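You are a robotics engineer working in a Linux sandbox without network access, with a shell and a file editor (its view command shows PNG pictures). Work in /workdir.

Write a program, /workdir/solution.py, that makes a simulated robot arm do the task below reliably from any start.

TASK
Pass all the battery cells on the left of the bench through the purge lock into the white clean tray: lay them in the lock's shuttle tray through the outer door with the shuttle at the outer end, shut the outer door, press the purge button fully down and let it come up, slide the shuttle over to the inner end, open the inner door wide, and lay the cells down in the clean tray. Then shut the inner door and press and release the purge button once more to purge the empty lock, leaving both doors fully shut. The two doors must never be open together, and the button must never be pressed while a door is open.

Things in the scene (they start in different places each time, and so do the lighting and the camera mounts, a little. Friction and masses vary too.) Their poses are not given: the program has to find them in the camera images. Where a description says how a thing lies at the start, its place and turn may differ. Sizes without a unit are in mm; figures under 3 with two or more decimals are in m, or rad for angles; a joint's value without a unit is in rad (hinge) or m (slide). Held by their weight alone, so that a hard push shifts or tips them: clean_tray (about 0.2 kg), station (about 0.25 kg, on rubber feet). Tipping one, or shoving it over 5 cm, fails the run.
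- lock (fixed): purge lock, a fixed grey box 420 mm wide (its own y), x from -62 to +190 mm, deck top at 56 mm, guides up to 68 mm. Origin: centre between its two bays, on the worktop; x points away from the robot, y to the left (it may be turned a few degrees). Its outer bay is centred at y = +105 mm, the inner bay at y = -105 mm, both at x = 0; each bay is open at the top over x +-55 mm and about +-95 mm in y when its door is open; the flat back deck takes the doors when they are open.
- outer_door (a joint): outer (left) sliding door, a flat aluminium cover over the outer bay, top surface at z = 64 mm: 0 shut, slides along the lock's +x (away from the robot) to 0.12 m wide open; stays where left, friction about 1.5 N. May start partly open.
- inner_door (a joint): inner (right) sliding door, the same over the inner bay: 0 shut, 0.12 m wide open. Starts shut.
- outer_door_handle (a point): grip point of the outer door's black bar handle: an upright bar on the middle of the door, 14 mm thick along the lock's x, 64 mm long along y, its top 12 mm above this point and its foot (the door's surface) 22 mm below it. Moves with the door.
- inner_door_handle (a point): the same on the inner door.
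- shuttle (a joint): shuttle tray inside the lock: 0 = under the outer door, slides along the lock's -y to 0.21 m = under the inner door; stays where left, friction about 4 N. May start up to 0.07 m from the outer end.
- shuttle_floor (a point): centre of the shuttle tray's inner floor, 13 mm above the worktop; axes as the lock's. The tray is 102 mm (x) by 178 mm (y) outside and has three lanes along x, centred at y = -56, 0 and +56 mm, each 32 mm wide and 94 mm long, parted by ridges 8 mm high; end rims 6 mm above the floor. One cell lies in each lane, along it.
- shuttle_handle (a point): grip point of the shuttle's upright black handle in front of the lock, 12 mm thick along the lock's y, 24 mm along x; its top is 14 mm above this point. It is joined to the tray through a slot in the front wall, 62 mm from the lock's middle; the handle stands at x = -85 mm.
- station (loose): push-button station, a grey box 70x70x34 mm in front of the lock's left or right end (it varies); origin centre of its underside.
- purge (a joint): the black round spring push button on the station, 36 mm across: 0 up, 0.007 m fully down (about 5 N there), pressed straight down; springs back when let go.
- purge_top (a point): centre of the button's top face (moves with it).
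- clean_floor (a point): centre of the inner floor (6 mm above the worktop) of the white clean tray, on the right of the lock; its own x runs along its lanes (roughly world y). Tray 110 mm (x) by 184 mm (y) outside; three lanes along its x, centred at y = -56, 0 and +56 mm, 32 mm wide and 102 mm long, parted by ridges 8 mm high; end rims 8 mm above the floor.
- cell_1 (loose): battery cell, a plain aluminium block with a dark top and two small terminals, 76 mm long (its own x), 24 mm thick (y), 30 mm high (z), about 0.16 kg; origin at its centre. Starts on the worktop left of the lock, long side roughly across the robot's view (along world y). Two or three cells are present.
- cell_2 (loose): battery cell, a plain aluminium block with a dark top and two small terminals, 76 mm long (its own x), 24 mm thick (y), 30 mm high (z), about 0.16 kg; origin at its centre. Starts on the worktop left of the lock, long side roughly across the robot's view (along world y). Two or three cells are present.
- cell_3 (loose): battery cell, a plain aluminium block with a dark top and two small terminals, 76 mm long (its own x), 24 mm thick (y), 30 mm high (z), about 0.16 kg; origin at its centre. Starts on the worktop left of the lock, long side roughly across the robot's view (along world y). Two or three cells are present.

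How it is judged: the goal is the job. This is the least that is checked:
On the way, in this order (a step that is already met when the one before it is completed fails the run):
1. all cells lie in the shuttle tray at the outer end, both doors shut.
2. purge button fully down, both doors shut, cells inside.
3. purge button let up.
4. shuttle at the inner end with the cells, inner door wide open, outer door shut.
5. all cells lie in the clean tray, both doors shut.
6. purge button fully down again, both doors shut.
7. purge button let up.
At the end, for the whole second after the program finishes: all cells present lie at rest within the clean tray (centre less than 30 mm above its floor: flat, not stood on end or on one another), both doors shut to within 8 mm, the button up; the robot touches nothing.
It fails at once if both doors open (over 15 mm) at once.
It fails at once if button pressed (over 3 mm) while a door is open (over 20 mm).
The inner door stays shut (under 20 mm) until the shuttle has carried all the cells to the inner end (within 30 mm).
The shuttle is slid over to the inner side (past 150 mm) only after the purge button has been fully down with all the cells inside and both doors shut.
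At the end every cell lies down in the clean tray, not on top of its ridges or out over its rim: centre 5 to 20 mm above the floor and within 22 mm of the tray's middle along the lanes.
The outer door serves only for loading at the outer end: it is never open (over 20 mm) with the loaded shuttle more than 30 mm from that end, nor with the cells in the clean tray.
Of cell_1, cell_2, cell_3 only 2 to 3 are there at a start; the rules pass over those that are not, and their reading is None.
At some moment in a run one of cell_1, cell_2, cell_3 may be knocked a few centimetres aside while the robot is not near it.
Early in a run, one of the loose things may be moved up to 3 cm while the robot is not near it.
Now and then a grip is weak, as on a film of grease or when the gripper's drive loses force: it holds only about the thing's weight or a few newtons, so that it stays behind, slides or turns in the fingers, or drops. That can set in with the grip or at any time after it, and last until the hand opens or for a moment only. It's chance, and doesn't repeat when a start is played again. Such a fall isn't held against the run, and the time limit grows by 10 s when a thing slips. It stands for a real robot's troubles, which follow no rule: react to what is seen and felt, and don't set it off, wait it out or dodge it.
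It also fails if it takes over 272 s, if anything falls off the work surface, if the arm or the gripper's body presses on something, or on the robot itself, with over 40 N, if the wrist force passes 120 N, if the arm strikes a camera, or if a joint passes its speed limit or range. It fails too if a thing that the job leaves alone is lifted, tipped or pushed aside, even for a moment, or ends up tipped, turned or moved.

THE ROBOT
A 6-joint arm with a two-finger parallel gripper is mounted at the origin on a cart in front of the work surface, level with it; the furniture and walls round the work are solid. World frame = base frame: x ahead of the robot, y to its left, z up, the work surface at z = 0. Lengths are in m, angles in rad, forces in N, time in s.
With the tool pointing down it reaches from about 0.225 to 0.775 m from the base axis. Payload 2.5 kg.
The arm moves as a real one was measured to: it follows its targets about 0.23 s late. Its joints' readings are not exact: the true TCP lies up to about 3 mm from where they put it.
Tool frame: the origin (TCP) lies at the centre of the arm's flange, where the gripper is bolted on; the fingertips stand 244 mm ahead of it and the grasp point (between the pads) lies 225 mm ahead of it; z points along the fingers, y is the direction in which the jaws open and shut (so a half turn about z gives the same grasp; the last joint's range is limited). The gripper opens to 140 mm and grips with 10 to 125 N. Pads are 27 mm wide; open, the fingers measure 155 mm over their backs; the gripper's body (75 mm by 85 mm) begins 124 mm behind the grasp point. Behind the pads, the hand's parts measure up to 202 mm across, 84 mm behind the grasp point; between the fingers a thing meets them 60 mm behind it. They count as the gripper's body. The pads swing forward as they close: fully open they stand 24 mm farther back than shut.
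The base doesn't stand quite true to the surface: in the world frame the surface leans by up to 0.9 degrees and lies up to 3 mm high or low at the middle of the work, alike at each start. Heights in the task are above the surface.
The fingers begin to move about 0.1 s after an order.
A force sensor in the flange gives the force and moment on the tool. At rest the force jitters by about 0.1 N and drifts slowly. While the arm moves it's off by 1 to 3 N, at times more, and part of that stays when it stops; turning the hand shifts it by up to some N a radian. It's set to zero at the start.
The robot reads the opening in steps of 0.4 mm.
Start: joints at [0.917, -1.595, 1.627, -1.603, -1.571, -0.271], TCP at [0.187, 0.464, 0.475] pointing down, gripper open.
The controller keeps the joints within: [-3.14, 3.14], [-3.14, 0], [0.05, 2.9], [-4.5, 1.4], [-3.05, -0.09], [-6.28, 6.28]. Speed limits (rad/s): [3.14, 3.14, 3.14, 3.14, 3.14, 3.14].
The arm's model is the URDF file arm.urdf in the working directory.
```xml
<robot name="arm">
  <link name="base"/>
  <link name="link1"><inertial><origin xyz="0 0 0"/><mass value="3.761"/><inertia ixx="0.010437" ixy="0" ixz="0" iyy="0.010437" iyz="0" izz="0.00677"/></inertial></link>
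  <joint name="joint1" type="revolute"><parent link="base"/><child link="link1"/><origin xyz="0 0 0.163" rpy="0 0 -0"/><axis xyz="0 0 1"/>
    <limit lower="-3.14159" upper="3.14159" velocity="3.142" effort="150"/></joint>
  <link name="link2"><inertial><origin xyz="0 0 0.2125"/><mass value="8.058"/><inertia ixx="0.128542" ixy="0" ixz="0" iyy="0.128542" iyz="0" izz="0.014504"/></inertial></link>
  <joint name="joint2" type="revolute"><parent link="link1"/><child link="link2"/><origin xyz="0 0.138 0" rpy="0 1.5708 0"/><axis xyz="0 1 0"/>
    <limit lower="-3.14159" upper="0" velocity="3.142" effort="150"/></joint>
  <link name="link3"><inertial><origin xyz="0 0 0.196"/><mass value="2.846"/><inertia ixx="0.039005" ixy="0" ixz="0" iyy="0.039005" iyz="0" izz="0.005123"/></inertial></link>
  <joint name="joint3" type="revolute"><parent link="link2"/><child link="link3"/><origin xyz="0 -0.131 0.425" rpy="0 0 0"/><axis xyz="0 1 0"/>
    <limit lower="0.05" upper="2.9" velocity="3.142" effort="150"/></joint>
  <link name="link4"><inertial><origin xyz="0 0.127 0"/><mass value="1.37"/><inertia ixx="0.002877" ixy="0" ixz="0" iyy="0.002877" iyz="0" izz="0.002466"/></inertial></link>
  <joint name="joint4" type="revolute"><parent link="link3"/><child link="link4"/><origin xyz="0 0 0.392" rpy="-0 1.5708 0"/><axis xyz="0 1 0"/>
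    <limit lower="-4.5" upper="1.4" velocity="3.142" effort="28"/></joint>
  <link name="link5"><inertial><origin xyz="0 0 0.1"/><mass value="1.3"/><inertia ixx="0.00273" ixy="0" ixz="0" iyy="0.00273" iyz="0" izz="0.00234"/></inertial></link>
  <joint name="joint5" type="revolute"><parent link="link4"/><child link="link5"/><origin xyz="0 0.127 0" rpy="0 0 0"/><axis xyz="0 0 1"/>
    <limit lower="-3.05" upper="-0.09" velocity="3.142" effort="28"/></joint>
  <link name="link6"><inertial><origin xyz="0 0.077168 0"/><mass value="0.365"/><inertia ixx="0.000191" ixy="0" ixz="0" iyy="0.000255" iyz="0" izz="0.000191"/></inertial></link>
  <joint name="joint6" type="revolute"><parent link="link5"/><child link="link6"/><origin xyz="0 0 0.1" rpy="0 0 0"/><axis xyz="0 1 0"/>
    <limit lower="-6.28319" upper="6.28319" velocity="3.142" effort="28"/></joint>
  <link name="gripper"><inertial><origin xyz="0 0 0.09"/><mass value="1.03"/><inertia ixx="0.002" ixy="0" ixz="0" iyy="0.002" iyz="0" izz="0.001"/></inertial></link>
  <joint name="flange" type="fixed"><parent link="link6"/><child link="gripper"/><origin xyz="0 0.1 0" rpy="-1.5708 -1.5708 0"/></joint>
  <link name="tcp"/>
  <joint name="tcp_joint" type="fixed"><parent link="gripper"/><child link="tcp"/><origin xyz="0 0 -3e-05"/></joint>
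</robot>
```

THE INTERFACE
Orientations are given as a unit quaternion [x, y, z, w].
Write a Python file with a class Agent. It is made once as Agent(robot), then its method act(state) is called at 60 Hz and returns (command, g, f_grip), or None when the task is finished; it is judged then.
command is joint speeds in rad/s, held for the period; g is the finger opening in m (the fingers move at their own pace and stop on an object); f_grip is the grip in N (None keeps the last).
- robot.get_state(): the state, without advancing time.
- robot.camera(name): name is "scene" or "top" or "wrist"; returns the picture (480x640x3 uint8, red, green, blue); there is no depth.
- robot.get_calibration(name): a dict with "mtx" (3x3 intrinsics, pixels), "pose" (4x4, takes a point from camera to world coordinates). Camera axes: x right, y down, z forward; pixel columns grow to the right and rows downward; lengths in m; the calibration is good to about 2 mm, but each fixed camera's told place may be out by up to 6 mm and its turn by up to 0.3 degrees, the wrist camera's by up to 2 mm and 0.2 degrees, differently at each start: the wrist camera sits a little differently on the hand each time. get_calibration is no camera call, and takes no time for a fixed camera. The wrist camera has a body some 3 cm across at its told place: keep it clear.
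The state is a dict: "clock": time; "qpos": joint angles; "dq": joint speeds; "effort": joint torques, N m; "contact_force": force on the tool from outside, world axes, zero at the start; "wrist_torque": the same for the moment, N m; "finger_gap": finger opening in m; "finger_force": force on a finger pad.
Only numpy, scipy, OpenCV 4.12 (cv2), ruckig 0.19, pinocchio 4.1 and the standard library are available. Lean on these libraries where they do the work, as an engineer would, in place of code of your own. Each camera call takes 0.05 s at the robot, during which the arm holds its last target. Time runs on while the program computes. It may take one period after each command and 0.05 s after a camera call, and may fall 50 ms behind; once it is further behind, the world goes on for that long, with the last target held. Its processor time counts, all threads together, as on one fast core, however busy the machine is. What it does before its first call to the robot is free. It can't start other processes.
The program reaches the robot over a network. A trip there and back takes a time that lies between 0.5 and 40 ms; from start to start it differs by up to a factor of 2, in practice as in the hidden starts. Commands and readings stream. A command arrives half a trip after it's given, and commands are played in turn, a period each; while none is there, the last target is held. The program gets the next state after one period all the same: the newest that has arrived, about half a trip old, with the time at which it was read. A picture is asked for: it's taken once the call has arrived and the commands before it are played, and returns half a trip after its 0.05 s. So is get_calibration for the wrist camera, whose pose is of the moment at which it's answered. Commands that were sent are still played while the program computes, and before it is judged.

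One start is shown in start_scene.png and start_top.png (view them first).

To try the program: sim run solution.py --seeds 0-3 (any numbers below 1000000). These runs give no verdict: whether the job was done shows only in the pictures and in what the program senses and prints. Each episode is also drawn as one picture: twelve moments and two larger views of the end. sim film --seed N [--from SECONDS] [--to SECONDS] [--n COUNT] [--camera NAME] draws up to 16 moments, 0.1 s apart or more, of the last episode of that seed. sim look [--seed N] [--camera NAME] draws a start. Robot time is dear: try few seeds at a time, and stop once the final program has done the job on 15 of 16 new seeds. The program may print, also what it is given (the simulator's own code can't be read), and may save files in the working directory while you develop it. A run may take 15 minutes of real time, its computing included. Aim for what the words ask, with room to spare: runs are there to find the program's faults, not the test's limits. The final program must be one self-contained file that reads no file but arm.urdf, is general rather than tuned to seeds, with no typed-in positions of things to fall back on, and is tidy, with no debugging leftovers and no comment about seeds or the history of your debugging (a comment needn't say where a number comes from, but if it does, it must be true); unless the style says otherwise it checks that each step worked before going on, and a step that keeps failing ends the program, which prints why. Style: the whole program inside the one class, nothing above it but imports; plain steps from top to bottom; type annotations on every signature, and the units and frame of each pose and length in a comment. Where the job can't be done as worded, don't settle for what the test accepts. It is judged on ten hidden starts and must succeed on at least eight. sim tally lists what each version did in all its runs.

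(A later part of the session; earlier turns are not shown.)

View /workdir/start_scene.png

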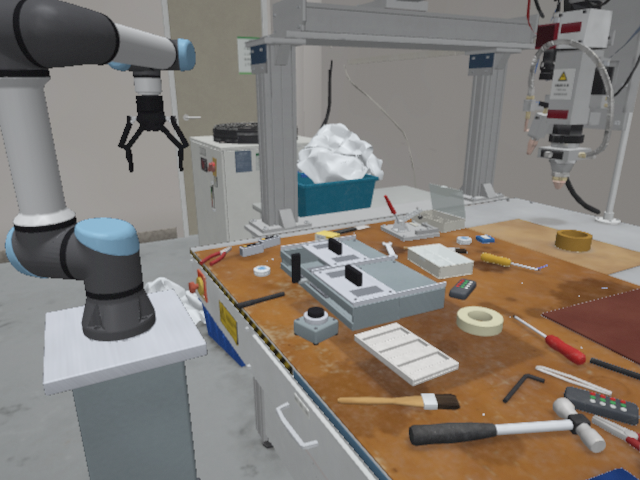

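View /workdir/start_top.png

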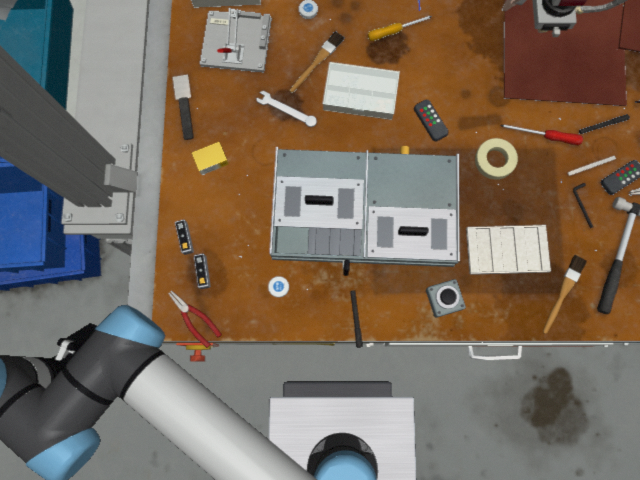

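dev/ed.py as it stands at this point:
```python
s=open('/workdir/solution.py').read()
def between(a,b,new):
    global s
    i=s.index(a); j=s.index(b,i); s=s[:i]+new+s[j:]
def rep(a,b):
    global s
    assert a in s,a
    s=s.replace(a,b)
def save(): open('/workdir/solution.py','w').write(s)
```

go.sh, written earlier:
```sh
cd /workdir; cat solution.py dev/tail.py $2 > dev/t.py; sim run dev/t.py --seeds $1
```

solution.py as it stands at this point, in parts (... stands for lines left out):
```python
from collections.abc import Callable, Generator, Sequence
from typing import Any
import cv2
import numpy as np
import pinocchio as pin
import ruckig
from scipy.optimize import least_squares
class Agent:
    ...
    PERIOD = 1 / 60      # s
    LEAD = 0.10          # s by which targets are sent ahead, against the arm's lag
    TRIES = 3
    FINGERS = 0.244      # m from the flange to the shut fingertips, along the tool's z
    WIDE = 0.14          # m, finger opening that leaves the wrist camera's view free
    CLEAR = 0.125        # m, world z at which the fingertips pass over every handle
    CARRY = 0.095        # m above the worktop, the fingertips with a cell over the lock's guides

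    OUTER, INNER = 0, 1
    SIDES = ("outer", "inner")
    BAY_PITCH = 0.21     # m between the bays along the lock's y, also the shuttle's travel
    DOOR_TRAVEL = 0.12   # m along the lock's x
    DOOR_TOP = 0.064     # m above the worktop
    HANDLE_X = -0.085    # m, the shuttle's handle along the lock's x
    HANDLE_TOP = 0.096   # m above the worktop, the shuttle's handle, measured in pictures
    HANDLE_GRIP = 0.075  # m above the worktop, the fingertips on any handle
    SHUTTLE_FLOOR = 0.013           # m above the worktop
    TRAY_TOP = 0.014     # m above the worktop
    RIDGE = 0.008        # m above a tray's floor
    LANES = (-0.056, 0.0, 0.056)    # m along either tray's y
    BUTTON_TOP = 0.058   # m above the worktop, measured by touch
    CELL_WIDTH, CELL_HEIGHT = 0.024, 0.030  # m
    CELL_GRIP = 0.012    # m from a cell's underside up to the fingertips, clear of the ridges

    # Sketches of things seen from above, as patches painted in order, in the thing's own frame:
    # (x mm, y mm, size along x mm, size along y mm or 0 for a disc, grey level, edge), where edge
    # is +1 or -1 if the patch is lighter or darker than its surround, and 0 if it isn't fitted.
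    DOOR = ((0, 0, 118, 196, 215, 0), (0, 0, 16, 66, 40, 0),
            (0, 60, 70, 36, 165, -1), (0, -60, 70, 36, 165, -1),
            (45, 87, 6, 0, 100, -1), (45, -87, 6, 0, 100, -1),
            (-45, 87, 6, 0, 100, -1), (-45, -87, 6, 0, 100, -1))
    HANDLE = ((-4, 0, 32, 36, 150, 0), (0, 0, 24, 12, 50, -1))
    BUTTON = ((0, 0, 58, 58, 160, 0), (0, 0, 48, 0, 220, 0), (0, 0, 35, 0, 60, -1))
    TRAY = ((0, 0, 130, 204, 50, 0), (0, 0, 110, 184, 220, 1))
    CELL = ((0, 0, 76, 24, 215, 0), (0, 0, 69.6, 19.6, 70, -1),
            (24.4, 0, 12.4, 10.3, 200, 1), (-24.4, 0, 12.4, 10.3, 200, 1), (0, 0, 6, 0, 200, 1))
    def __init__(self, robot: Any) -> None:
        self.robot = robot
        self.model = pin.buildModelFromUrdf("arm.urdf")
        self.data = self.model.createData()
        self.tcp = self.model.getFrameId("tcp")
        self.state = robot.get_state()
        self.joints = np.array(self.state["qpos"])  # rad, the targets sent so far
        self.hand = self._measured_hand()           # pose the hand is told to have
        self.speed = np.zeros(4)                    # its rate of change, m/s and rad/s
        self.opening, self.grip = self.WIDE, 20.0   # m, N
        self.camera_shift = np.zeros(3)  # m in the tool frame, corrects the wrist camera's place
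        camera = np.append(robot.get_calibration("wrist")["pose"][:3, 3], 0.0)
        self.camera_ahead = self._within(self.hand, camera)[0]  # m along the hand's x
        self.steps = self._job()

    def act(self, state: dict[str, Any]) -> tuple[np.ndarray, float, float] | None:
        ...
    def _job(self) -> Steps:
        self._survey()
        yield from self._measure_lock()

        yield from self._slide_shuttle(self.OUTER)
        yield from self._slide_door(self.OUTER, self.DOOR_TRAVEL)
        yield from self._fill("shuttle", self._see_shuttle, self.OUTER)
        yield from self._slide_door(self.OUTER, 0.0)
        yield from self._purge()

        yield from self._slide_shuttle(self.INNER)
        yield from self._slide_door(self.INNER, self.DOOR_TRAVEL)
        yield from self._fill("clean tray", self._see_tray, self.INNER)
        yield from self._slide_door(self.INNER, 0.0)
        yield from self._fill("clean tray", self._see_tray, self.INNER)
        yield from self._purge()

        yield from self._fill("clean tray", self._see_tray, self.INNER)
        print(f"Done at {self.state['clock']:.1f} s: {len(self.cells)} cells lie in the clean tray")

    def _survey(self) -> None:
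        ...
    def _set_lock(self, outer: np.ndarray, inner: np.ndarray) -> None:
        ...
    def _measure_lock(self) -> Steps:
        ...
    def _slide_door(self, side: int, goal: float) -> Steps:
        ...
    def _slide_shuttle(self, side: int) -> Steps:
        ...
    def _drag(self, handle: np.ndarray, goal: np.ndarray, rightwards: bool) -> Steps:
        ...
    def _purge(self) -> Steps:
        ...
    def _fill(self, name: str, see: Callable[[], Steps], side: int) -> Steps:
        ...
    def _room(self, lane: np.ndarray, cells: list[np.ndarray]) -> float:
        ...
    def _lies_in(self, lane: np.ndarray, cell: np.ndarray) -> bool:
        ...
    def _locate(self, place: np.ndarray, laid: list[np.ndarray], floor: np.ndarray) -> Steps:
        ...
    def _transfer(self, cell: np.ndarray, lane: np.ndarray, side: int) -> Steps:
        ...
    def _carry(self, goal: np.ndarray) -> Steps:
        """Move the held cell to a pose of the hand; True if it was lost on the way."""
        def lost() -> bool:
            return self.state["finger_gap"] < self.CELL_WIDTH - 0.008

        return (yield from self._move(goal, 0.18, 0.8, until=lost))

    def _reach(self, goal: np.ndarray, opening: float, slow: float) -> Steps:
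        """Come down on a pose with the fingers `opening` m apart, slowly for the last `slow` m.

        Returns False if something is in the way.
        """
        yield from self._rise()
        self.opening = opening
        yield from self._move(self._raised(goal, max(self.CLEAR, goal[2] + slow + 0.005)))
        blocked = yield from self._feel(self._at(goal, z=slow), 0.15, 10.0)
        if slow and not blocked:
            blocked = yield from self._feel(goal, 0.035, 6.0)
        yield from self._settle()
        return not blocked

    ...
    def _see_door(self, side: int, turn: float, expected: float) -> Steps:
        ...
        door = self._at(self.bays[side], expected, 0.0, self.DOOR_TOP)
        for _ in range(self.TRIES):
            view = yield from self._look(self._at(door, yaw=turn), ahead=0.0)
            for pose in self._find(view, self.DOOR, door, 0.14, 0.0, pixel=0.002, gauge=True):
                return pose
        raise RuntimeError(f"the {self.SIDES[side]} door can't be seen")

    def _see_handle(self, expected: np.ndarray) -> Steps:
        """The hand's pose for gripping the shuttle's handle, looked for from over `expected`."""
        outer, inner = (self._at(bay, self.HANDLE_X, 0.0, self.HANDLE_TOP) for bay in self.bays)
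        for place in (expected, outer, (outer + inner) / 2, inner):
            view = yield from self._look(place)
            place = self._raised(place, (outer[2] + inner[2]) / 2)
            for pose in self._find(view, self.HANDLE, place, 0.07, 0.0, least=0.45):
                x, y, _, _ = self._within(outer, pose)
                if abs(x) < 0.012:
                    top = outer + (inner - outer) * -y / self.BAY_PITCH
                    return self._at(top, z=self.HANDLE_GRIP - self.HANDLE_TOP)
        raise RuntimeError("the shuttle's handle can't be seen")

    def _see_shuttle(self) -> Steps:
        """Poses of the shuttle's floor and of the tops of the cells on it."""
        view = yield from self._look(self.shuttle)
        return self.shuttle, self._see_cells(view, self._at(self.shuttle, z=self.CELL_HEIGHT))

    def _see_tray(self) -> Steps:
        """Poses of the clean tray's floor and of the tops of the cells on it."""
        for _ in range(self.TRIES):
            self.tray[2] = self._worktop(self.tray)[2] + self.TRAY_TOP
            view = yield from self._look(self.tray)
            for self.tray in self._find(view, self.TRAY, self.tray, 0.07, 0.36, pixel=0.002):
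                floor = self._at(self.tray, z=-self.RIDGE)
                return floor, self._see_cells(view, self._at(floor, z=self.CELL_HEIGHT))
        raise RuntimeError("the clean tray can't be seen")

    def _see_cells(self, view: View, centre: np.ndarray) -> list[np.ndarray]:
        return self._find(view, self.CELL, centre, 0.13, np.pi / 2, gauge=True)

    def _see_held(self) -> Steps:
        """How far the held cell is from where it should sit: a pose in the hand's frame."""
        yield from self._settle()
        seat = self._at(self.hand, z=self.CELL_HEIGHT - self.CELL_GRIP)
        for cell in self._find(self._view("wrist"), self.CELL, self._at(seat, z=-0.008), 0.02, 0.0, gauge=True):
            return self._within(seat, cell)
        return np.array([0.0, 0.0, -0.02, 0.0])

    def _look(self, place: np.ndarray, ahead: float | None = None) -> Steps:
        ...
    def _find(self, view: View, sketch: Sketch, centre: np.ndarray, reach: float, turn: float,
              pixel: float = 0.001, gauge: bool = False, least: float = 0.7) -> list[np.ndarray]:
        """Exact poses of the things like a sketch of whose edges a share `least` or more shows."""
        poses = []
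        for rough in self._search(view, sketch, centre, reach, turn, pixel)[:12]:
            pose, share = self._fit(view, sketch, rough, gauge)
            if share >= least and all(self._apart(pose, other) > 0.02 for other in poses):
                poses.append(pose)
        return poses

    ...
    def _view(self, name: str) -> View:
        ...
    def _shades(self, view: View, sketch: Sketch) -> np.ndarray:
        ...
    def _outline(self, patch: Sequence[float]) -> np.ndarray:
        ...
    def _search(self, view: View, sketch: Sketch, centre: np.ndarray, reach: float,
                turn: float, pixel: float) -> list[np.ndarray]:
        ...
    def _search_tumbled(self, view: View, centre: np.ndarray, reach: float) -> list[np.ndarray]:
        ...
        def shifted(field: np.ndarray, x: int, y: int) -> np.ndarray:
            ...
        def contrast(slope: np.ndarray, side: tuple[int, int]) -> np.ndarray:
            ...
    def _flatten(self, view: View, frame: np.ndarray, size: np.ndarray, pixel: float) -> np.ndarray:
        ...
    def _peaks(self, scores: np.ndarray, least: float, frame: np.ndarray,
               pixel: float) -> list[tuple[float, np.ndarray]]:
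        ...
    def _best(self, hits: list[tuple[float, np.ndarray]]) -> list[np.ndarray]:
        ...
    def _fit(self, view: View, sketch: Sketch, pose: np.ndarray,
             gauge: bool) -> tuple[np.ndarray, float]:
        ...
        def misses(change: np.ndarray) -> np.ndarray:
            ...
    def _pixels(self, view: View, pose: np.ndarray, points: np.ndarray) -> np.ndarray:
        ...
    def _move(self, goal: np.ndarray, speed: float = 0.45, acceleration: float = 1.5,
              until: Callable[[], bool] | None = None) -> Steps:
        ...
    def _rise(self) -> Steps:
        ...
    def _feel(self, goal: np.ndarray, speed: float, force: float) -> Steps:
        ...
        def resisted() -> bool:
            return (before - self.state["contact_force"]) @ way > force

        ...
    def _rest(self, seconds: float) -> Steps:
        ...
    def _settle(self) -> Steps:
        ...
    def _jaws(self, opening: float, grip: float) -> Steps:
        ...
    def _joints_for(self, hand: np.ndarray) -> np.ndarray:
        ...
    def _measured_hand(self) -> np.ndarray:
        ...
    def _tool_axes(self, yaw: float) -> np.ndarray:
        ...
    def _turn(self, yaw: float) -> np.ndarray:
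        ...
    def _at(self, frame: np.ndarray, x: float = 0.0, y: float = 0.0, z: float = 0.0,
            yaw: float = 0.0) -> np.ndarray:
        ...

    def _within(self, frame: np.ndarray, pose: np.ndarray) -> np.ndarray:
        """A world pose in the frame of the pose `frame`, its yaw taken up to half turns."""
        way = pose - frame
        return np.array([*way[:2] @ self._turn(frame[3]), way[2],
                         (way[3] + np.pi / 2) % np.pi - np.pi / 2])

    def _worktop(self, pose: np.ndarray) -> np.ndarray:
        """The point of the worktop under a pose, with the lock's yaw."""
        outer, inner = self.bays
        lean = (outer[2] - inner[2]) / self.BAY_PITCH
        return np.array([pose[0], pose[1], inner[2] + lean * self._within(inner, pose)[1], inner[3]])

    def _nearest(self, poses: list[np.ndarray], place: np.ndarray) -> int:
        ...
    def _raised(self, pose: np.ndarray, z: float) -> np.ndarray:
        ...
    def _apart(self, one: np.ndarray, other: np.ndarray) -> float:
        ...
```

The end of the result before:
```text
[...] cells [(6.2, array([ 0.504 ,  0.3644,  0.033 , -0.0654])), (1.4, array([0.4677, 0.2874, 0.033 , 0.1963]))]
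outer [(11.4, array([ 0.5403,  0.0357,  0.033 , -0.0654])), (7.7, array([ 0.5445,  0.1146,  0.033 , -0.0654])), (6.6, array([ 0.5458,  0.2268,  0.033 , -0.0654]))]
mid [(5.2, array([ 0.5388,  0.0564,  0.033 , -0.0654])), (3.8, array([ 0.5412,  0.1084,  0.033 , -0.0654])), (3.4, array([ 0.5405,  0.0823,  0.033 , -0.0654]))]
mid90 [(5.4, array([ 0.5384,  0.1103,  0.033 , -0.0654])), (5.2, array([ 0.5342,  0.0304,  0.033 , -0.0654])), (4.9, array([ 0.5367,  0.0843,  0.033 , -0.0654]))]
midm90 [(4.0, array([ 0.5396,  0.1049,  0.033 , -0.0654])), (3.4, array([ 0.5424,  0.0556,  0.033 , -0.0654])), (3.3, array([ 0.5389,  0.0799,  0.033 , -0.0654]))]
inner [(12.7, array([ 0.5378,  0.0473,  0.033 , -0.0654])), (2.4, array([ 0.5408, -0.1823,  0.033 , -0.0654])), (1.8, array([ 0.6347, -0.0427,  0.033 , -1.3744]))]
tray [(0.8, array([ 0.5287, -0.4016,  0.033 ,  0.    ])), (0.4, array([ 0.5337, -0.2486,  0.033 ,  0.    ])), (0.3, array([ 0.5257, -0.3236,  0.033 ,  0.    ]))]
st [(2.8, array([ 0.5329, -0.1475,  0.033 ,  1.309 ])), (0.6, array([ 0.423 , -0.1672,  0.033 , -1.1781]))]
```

```bash
cd /workdir; python - <<'E'
import sys; sys.path.insert(0,'dev')
from ed import *
rep('self.TH','2.5')
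between('    def _fill','    def _reach','''    def _fill(self, name: str, see: Callable[[], Steps]) -> Steps:
        """Move cells into the lanes of the tray that `see` shows until they all lie there."""
        for _ in range(len(self.cells) + 2 * self.TRIES):
            floor, seen = yield from see()
            lanes = [self._at(floor, y=y, z=self.CELL_HEIGHT) for y in self.LANES]  # cells' tops
            laid = [lane for lane in lanes if any(self._lies_in(lane, cell) for cell in seen + self.felt)]
            if len(laid) >= len(self.cells):
                self.cells = laid
                return

            waiting = list(self.cells)
            for lane in laid:
                waiting.pop(self._nearest(waiting, lane))
            place = waiting.pop(self._nearest(waiting, floor))
            cell, tumbled = yield from self._locate(place, laid + waiting)
            others = laid + [other for other in seen if self._apart(other, cell) > 0.015]
            lane = self._free_lane(lanes, others, cell)
            self.cells = laid + waiting + [(yield from self._transfer(cell, tumbled, lane))]
        raise RuntimeError(f"the cells keep failing to get into the lanes of the {name}")

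    def _lies_in(self, lane: np.ndarray, cell: np.ndarray) -> bool:
        """Whether a cell's top is where it would be with the cell on a lane's floor."""
        x, y, z, yaw = np.abs(self._within(lane, cell))
        return x < 0.0145 and y + np.sin(yaw) * 0.038 < 0.0058 and z < 0.0055

    def _free_lane(self, lanes: list[np.ndarray], others: list[np.ndarray], cell: np.ndarray) -> np.ndarray:
        """Of the lanes with room for the fingers the farthest, so no later cell crosses a laid one."""
        room = [min([0.047] + [self._apart(lane, other) for other in others]) for lane in lanes]  # m
        return lanes[np.lexsort(([self._apart(lane, cell) for lane in lanes], room))[-1]]

    def _locate(self, place: np.ndarray, known: list[np.ndarray]) -> Steps:
        """Look round `place` for a cell other than the known ones.

        Returns the pose of its top, and whether it has tumbled so that its terminals don't show.
        """
        for x, y in ((0.0, 0.0), (0.0, -0.07), (0.0, 0.07), (0.1, 0.0), (-0.1, 0.0)):  # m, lock's axes
            centre = self._at(self._worktop(place), x, y, self.CELL_HEIGHT + self.TRAY_FLOOR)
            view = yield from self._look(centre)
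            upright = self._see_cells(view, centre)
            new = [cell for cell in upright if all(self._apart(cell, other) > 0.015 for other in known)]
            if new:
                return new[self._nearest(new, place)], False
            for cell in self._search_tumbled(view, self._at(centre, z=-0.003), 0.13):
                ground = self._ground(cell)  # m, world z
                if ground < centre[2] and all(self._apart(cell, other) > 0.02 for other in known + upright):
                    cell[2] = ground + (self.CELL_WIDTH + self.CELL_HEIGHT) / 2
                    closer = self._search_tumbled((yield from self._look(cell)), cell, 0.012)
                    cell = cell + self._folded(closer[0] - cell) if closer else cell
                    return self._raised(cell, ground + self.CELL_HEIGHT), True
        raise RuntimeError(f"no cell can be found near x = {place[0]:.3f} m, y = {place[1]:.3f} m")

    def _transfer(self, cell: np.ndarray, tumbled: bool, lane: np.ndarray) -> Steps:
        """Take a cell from one pose of its top to another; returns the pose it was last at."""
        if not (yield from self._grasp(cell, tumbled)):
            return cell
        grasp, hold = self.hand, self._within(cell, self.hand)  # hold: the hand in the cell's frame
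        route = self._route(grasp, self._at(lane, *hold))

        if (yield from self._carry(route[0])):
            return (yield from self._let_go())
        shown = yield from self._see_hold(hold)
        if self.state["finger_force"] < self.grip / 2 or (shown is not None and shown[2] > hold[2] + 0.006):
            yield from self._lower(grasp, 0.04)  # the grip is failing: put the cell back for a new one
            return (yield from self._let_go())

        spare = 0.02 if shown is None else 0.0  # m by which an unseen cell may hang lower
        for waypoint in route[1:]:
            if (yield from self._carry(self._at(waypoint, z=spare))):
                return (yield from self._let_go())

        shown = yield from self._see_hold(hold)
        if shown is not None:
            yield from self._lower(self._at(lane, *shown), 0.02)
        elif not tumbled:
            yield from self._lower(self._at(lane, *hold), 0.05)
        elif (yield from self._seat(lane, hold)):
            self.felt.append(lane)
        return (yield from self._let_go())

    def _grasp(self, cell: np.ndarray, tumbled: bool) -> Steps:
        """Close the fingers on a cell, in another way each time they meet something on the way down."""
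        width = self.CELL_HEIGHT if tumbled else self.CELL_WIDTH  # m
        quarter = -np.copysign(np.pi / 2, cell[3])
        ways = ((0.0, 0.0, width + 0.016), (0.0, quarter, self.CELL_LENGTH + 0.014),
                (0.0, 0.0, width + 0.03), (0.022, 0.0, width + 0.014), (-0.022, 0.0, width + 0.014))
        for x, turn, opening in ways:  # m and rad in the cell's frame, m between the fingers
            grasp = self._at(cell, x, 0.0, self.CELL_GRIP - self.CELL_HEIGHT, turn)
            slow = max(self._worktop(cell)[2] + self.GUIDE_TOP + 0.005 - grasp[2], 0.025)  # m
            if not (yield from self._reach(grasp, opening, slow)):
                if self.hand[2] > grasp[2] + 0.005:
                    continue
                yield from self._move(self._at(self.hand, z=0.003))
            self.load = yield from self._jaws(0.0, 40.0)
            if self.CELL_WIDTH - 0.006 < self.load < opening - 0.005:
                return True
            self.load = 0.0
            yield from self._jaws(opening, 20.0)
            return False
        return False

    def _route(self, start: np.ndarray, end: np.ndarray) -> list[np.ndarray]:
        """Poses of the hand between two grasps: into the lock from its side, and as low as is safe."""
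        route = [start, end]
        x, y, _, _ = self._within(self.bays[self.OUTER], start)
        if abs(x) > 0.04 and y > 0:
            route.insert(1, np.append(self._at(self.bays[self.OUTER], y=0.15)[:3], end[3]))
        handles = [self._at(self.shuttle, x=self.HANDLE_X)]
        handles += [self._at(bay, x, y) for bay, x in zip(self.bays, self.doors) for y in (-0.025, 0.025)]
        near = any(self._apart(pose, handle) < 0.065 for handle in handles
                   for leg in zip(route, route[1:]) for pose in np.linspace(*leg, 20))
        height = self.CLEAR if near else self.shuttle[2] - self.SHUTTLE_FLOOR + self.CARRY  # m, world z
        return [self._raised(pose, max(height, start[2] + 0.03)) for pose in route]

    def _carry(self, goal: np.ndarray) -> Steps:
        """Move the hand with a cell to a pose; True if the cell was lost on the way."""
        return (yield from self._move(goal, 0.18, 0.8, until=self._lost))

    def _lower(self, goal: np.ndarray, slow: float) -> Steps:
        """Lower the held cell over a pose of the hand, the last `slow` m slowly, until it touches."""
        yield from self._carry(self._raised(goal, self.hand[2]))
        if self.hand[2] > goal[2] + slow + 0.001:
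            yield from self._feel(self._at(goal, z=slow), 0.08, 8.0)
        yield from self._feel(self._at(goal, z=-0.012), 0.018, 4.0)

    def _seat(self, lane: np.ndarray, hold: np.ndarray) -> Steps:
        """Feel a tumbled cell into a lane, where it sinks lower than on the ridge; True if it did.

        On its side it has only 1 mm to spare either way.
        """
        inwards = 1.0 if self._within(lane, self._nearest_floor(lane))[1] > 0 else -1.0
        yield from self._lower(self._at(self._at(lane, y=0.008 * inwards), *hold), 0.035)
        ridge = self.hand[2]  # m, world z
        for y in (0.0, 0.0014, -0.0014, 0.0028, -0.0028, 0.0042, -0.0042):  # m across the lane
            yield from self._carry(self._raised(self.hand, ridge + 0.004))
            yield from self._lower(self._raised(self._at(self._at(lane, y=y), *hold), ridge), 0.035)
            if self._lost() or self.hand[2] < ridge - self.RIDGE / 2:
                return not self._lost()
        return False

    def _lost(self) -> bool:
        """Whether the fingers have closed in since they gripped a cell."""
        return self.state["finger_gap"] < self.load - 0.009

    def _let_go(self) -> Steps:
        """Open the fingers a little; returns the pose of the hand."""
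        opening, self.load = self.load + 0.014, 0.0
        yield from self._jaws(opening, 20.0)
        return self.hand

''')
rep("self._within(lane, self._nearest_floor(lane))[1] > 0","self._within(lane, floors[self._nearest(floors, lane)])[1] > 0")
rep("        inwards = ","        floors = [self.shuttle, self.tray]\n        inwards = ")
rep(', self._see_shuttle, self.OUTER)',', self._see_shuttle)'); rep(', self._see_tray, self.INNER)',', self._see_tray)')
between('    def _see_held','    def _look','''    def _see_hold(self, hold: np.ndarray) -> Steps:
        """The hand's pose in the frame of the held cell's top, expected near `hold`; None if unseen."""
        yield from self._settle()
        expected = self._at(self._at(self.hand, z=-0.006, yaw=-hold[3]), *-hold[:3])
        for cell in self._find(self._view("wrist"), self.CELL, expected, 0.015, 0.0, gauge=True):
            return self._within(cell, self.hand)
        return None

''')
between('    def _see_handle','    def _see_tray','''    def _see_handle(self, expected: np.ndarray) -> Steps:
        """The hand's pose for gripping the shuttle's handle, looked for from over `expected`."""
        outer, inner = (self._at(bay, self.HANDLE_X) for bay in self.bays)
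        for place in (expected, outer, (outer + inner) / 2, inner):
            handle = self._find_handle((yield from self._look(place)), place)
            if handle is not None:
                return handle
        raise RuntimeError("the shuttle's handle can't be seen")

    def _find_handle(self, view: View, place: np.ndarray) -> np.ndarray | None:
        """The hand's pose for gripping the shuttle's handle, if the view shows it near `place`."""
        top = self._at(self._worktop(place), z=self.HANDLE_TOP)
        for pose in self._find(view, self.HANDLE, top, 0.07, 0.0, least=0.4):
            x, y, _, _ = self._within(self.bays[self.OUTER], pose)
            if abs(x - self.HANDLE_X) < 0.012:
                foot = self._worktop(self._at(self.bays[self.OUTER], self.HANDLE_X, y))
                return self._at(foot, z=self.HANDLE_GRIP)
        return None

    def _see_shuttle(self) -> Steps:
        """Poses of the shuttle's floor, made sure to be at the outer end, and of its cells' tops."""
        for _ in range(self.TRIES):
            view = yield from self._look(self.shuttle)
            expected = self._at(self.shuttle, x=self.HANDLE_X)
            handle = self._find_handle(view, expected)
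            if handle is not None and self._apart(handle, expected) < 0.003:
                return self.shuttle, self._see_cells(view, self._at(self.shuttle, z=self.CELL_HEIGHT))
            yield from self._slide_shuttle(self.OUTER)
        raise RuntimeError("the shuttle won't stay at the outer end")

''')
rep('''            if share >= least and all(self._apart(pose, other) > 0.02 for other in poses):
''','''            strayed = self._apart(pose, rough) > 0.02 or abs(pose[2] - rough[2]) > 0.07
            if share >= least and not strayed and all(self._apart(pose, other) > 0.02 for other in poses):
''')
rep('@ way > force\n','@ way > force or self._lost()\n')
between('        """A world pose in the frame','    def _worktop','''        """A world pose in the frame of the pose `frame`."""
        way = pose - frame
        return np.append(way[:2] @ self._turn(frame[3]), way[2:])

    def _folded(self, pose: np.ndarray) -> np.ndarray:
        """The pose with its yaw brought within a quarter turn of zero by half turns."""
        return np.append(pose[:3], (pose[3] + np.pi / 2) % np.pi - np.pi / 2)

    def _ground(self, pose: np.ndarray) -> float:
        """World z, in m, of what a cell would rest on at a pose."""
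        for floor in (self.shuttle, self._at(self.tray, z=-self.RIDGE)):
            if np.all(np.abs(self._within(floor, pose)[:2]) < [0.055, 0.095]):
                return floor[2]
        x, y, _, _ = self._within(self._at(self.bays[self.INNER], y=self.BAY_PITCH / 2), pose)
        built_over = (-0.062 < x < 0.19 and abs(y) < 0.21) or self._apart(pose, self.button) < 0.04
        return self._worktop(pose)[2] + self.DOOR_TOP * built_over

''')
rep('    CELL_WIDTH, CELL_HEIGHT = 0.024, 0.030  # m','    CELL_LENGTH, CELL_WIDTH, CELL_HEIGHT = 0.076, 0.024, 0.030  # m')
rep('    RIDGE =','    TRAY_FLOOR = 0.006   # m above the worktop\n    RIDGE =')
rep('    HANDLE_X =','    GUIDE_TOP = 0.068    # m above the worktop\n    HANDLE_X =')
rep('        self.camera_shift = np','        self.load = 0.0                             # m, finger gap on the held cell, else 0\n        self.felt: list[np.ndarray] = []            # lanes into which a tumbled cell was felt\n        self.camera_shift = np')
rep('self._feel(goal, 0.035, 6.0)','self._feel(goal, 0.03, 6.0)')
save()
E
cat >> dev/tail.py <<'E'
    def _transfer(s,c,t,l):
        s.P('TRANSFER',c,t,l); r=yield from super()._transfer(c,t,l); s.P('END',r); return r
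    def _let_go(s):
        if s._lost() or s.state['finger_force']<20 or s._apart(s.hand,s.lane0)>.03: print(f"{s.state['clock']:.1f} let go early",s.hand,s.state['finger_gap'],s.state['finger_force'])
        return (yield from super()._let_go())
    def _free_lane(s,*a):
        s.lane0=super()._free_lane(*a); return s.lane0
    def _locate(s,p,k):
        c,t=yield from super()._locate(p,k)
        if t or s._apart(c,p)>.015: print(f"{s.state['clock']:.1f} located",c,'tumbled',t,'off',round(s._apart(c,p),3))
        return c,t
    def _see_hold(s,h):
        r=yield from super()._see_hold(h); s.P('hold',h,r,round(s.state['finger_force'],1))
        if r is None or abs(r-h)[:3].max()>.004: print(f"{s.state['clock']:.1f} hold",h,r)
        return r
    def _reach(s,*a):
        r=yield from super()._reach(*a)
        if not r: print(f"{s.state['clock']:.1f} blocked",a,s.hand)
        return r
    def _drag(s,*a):
        r=yield from super()._drag(*a)
        if not r: print(f"{s.state['clock']:.1f} no stop")
        return r
E
cat > dev/x2.py <<'E'
Dev=Agent
class Agent(Dev):
    # forced drops: in the second transfer of each half, at a random place over the wall or the tray
    def __init__(s,r):
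        s.n=0; s.done=set(); s.dropy=None; s.t0=None; s.rng=np.random.default_rng(); super().__init__(r)
    def _transfer(s,c,t,l):
        half=int(s._within(s.bays[0],l)[1]<-.15); s.n+=1; s.dropy=None
        if half not in s.done and (s.rng.random()<.6 or half==0 and s.n==2):
            s.done.add(half); y=s._within(s.bays[0],l)[1]
            s.dropy=s.rng.uniform(y+.03,.14) if half==0 else s.rng.uniform(y+.03,-.28); print('drop at',round(s.dropy,3),'half',half)
        return (yield from super()._transfer(c,t,l))
    def act(s,st):
        o=super().act(st)
        if o is None: return o
        if s.dropy is not None and s.load and s.hand[2]>.08 and s._within(s.bays[0],s._measured_hand())[1]<s.dropy+.018: s.dropy=None; s.t0=st['clock']
        if s.t0 and st['clock']<s.t0+.2: return o[0],.028,o[2]
        return o
E
time sh dev/go.sh 2-5 dev/x2.py
```

```text
seed 2: ran (98.78 s, 2.77 s of it while the program computed)
  peaks (forces smoothed over 0.04 s; joint_speed as a share of its limit): {'wrist_N': 24.11, 'joint_speed': 0.57}
  printed:
    drop at 0.074 half 0
    49.8 let go early [ 0.5326  0.1121  0.091  -0.0742] 0.009975 0.0
    53.9 located [ 0.5309  0.1502  0.039  -0.0611] tumbled True off 0.038
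    59.2 hold [ 0.     0.    -0.018  0.   ] None
    60.3 hold [ 0.     0.    -0.018  0.   ] None
    Stopped at 97.3 s: the shuttle's handle can't be seen
    tag 166 shift [ 0.553  -0.1353  0.    ]
seed 3: ran (100.82 s, 2.57 s of it while the program computed)
  peaks (forces smoothed over 0.04 s; joint_speed as a share of its limit): {'wrist_N': 26.01, 'joint_speed': 0.57}
  printed:
    drop at 0.116 half 0
    35.7 let go early [0.5603 0.1843 0.0919 0.0197] 0.009975 0.0
    40.4 located [0.5666 0.1185 0.0398 0.0197] tumbled True off 0.066
    45.6 hold [ 0.     0.    -0.018  0.   ] None
    46.7 hold [ 0.     0.    -0.018  0.   ] None
    Stopped at 99.3 s: the shuttle's handle can't be seen
    tag 40920 shift [-0.8311  0.6156  0.    ]
seed 4: ran (194.18 s, 6.12 s of it while the program computed)
  peaks (forces smoothed over 0.04 s; joint_speed as a share of its limit): {'wrist_N': 25.56, 'joint_speed': 0.57}
  printed:
    27.3 located [0.4539 0.3001 0.0233 0.2042] tumbled False off 0.016
    drop at 0.101 half 0
    50.5 let go early [ 0.5641  0.1725  0.0893 -0.0533] 0.009975 0.0
    54.9 located [ 0.5705  0.1811  0.0372 -0.0534] tumbled True off 0.011
    60.1 hold [ 0.     0.    -0.018  0.   ] None
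    61.3 hold [ 0.     0.    -0.018  0.   ] None
    78.5 located [ 0.5589  0.1261  0.0372 -0.0534] tumbled True off 0.004
    83.8 hold [ 0.     0.    -0.018  0.   ] None
    84.9 hold [ 0.     0.    -0.018  0.   ] None
    102.6 located [ 0.5618  0.1781  0.0372 -0.0534] tumbled True off 0.002
    107.9 hold [ 0.     0.    -0.018  0.   ] None
    108.9 hold [ 0.     0.    -0.018  0.   ] None
    125.9 located [ 0.5639  0.1248  0.0372 -0.0534] tumbled True off 0.004
    131.2 hold [ 0.     0.    -0.018  0.   ] None
    132.3 hold [ 0.     0.    -0.018  0.   ] None
    149.7 located [ 0.5621  0.184   0.0372 -0.0534] tumbled True off 0.006
    154.9 hold [ 0.     0.    -0.018  0.   ] None
    156.0 hold [ 0.     0.    -0.018  0.   ] None
    172.9 located [ 0.566   0.1258  0.0372 -0.0534] tumbled True off 0.006
    178.2 hold [ 0.     0.    -0.018  0.   ] None
    179.3 hold [ 0.     0.    -0.018  0.   ] None
    Stopped at 192.9 s: the cells keep failing to get into the lanes of the shuttle
    tag 16679 shift [-1.2738  0.4855  0.    ]
seed 5: ran (115.78 s, 2.96 s of it while the program computed)
  peaks (forces smoothed over 0.04 s; joint_speed as a share of its limit): {'wrist_N': 19.74, 'joint_speed': 0.65}
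  printed:
    drop at 0.075 half 0
    50.2 let go early [ 0.556   0.1436  0.09   -0.0306] 0.009975 0.0
    54.4 located [ 0.555   0.1767  0.038  -0.0304] tumbled True off 0.033
    59.6 hold [ 0.     0.    -0.018  0.   ] None
    60.7 hold [ 0.     0.    -0.018  0.   ] None
    Stopped at 114.4 s: the shuttle's handle can't be seen
    tag 61673 shift [-2.4417 -0.1538  0.    ]
seed 2 drawn, picture: /workdir/pics/film_29_2.png
seed 3 drawn, picture: /workdir/pics/film_29_3.png
seed 4 drawn, picture: /workdir/pics/film_29_4.png
seed 5 drawn, picture: /workdir/pics/film_29_5.png
4 run

real	5m39.692s
user	0m0.032s
sys	0m0.027s
```

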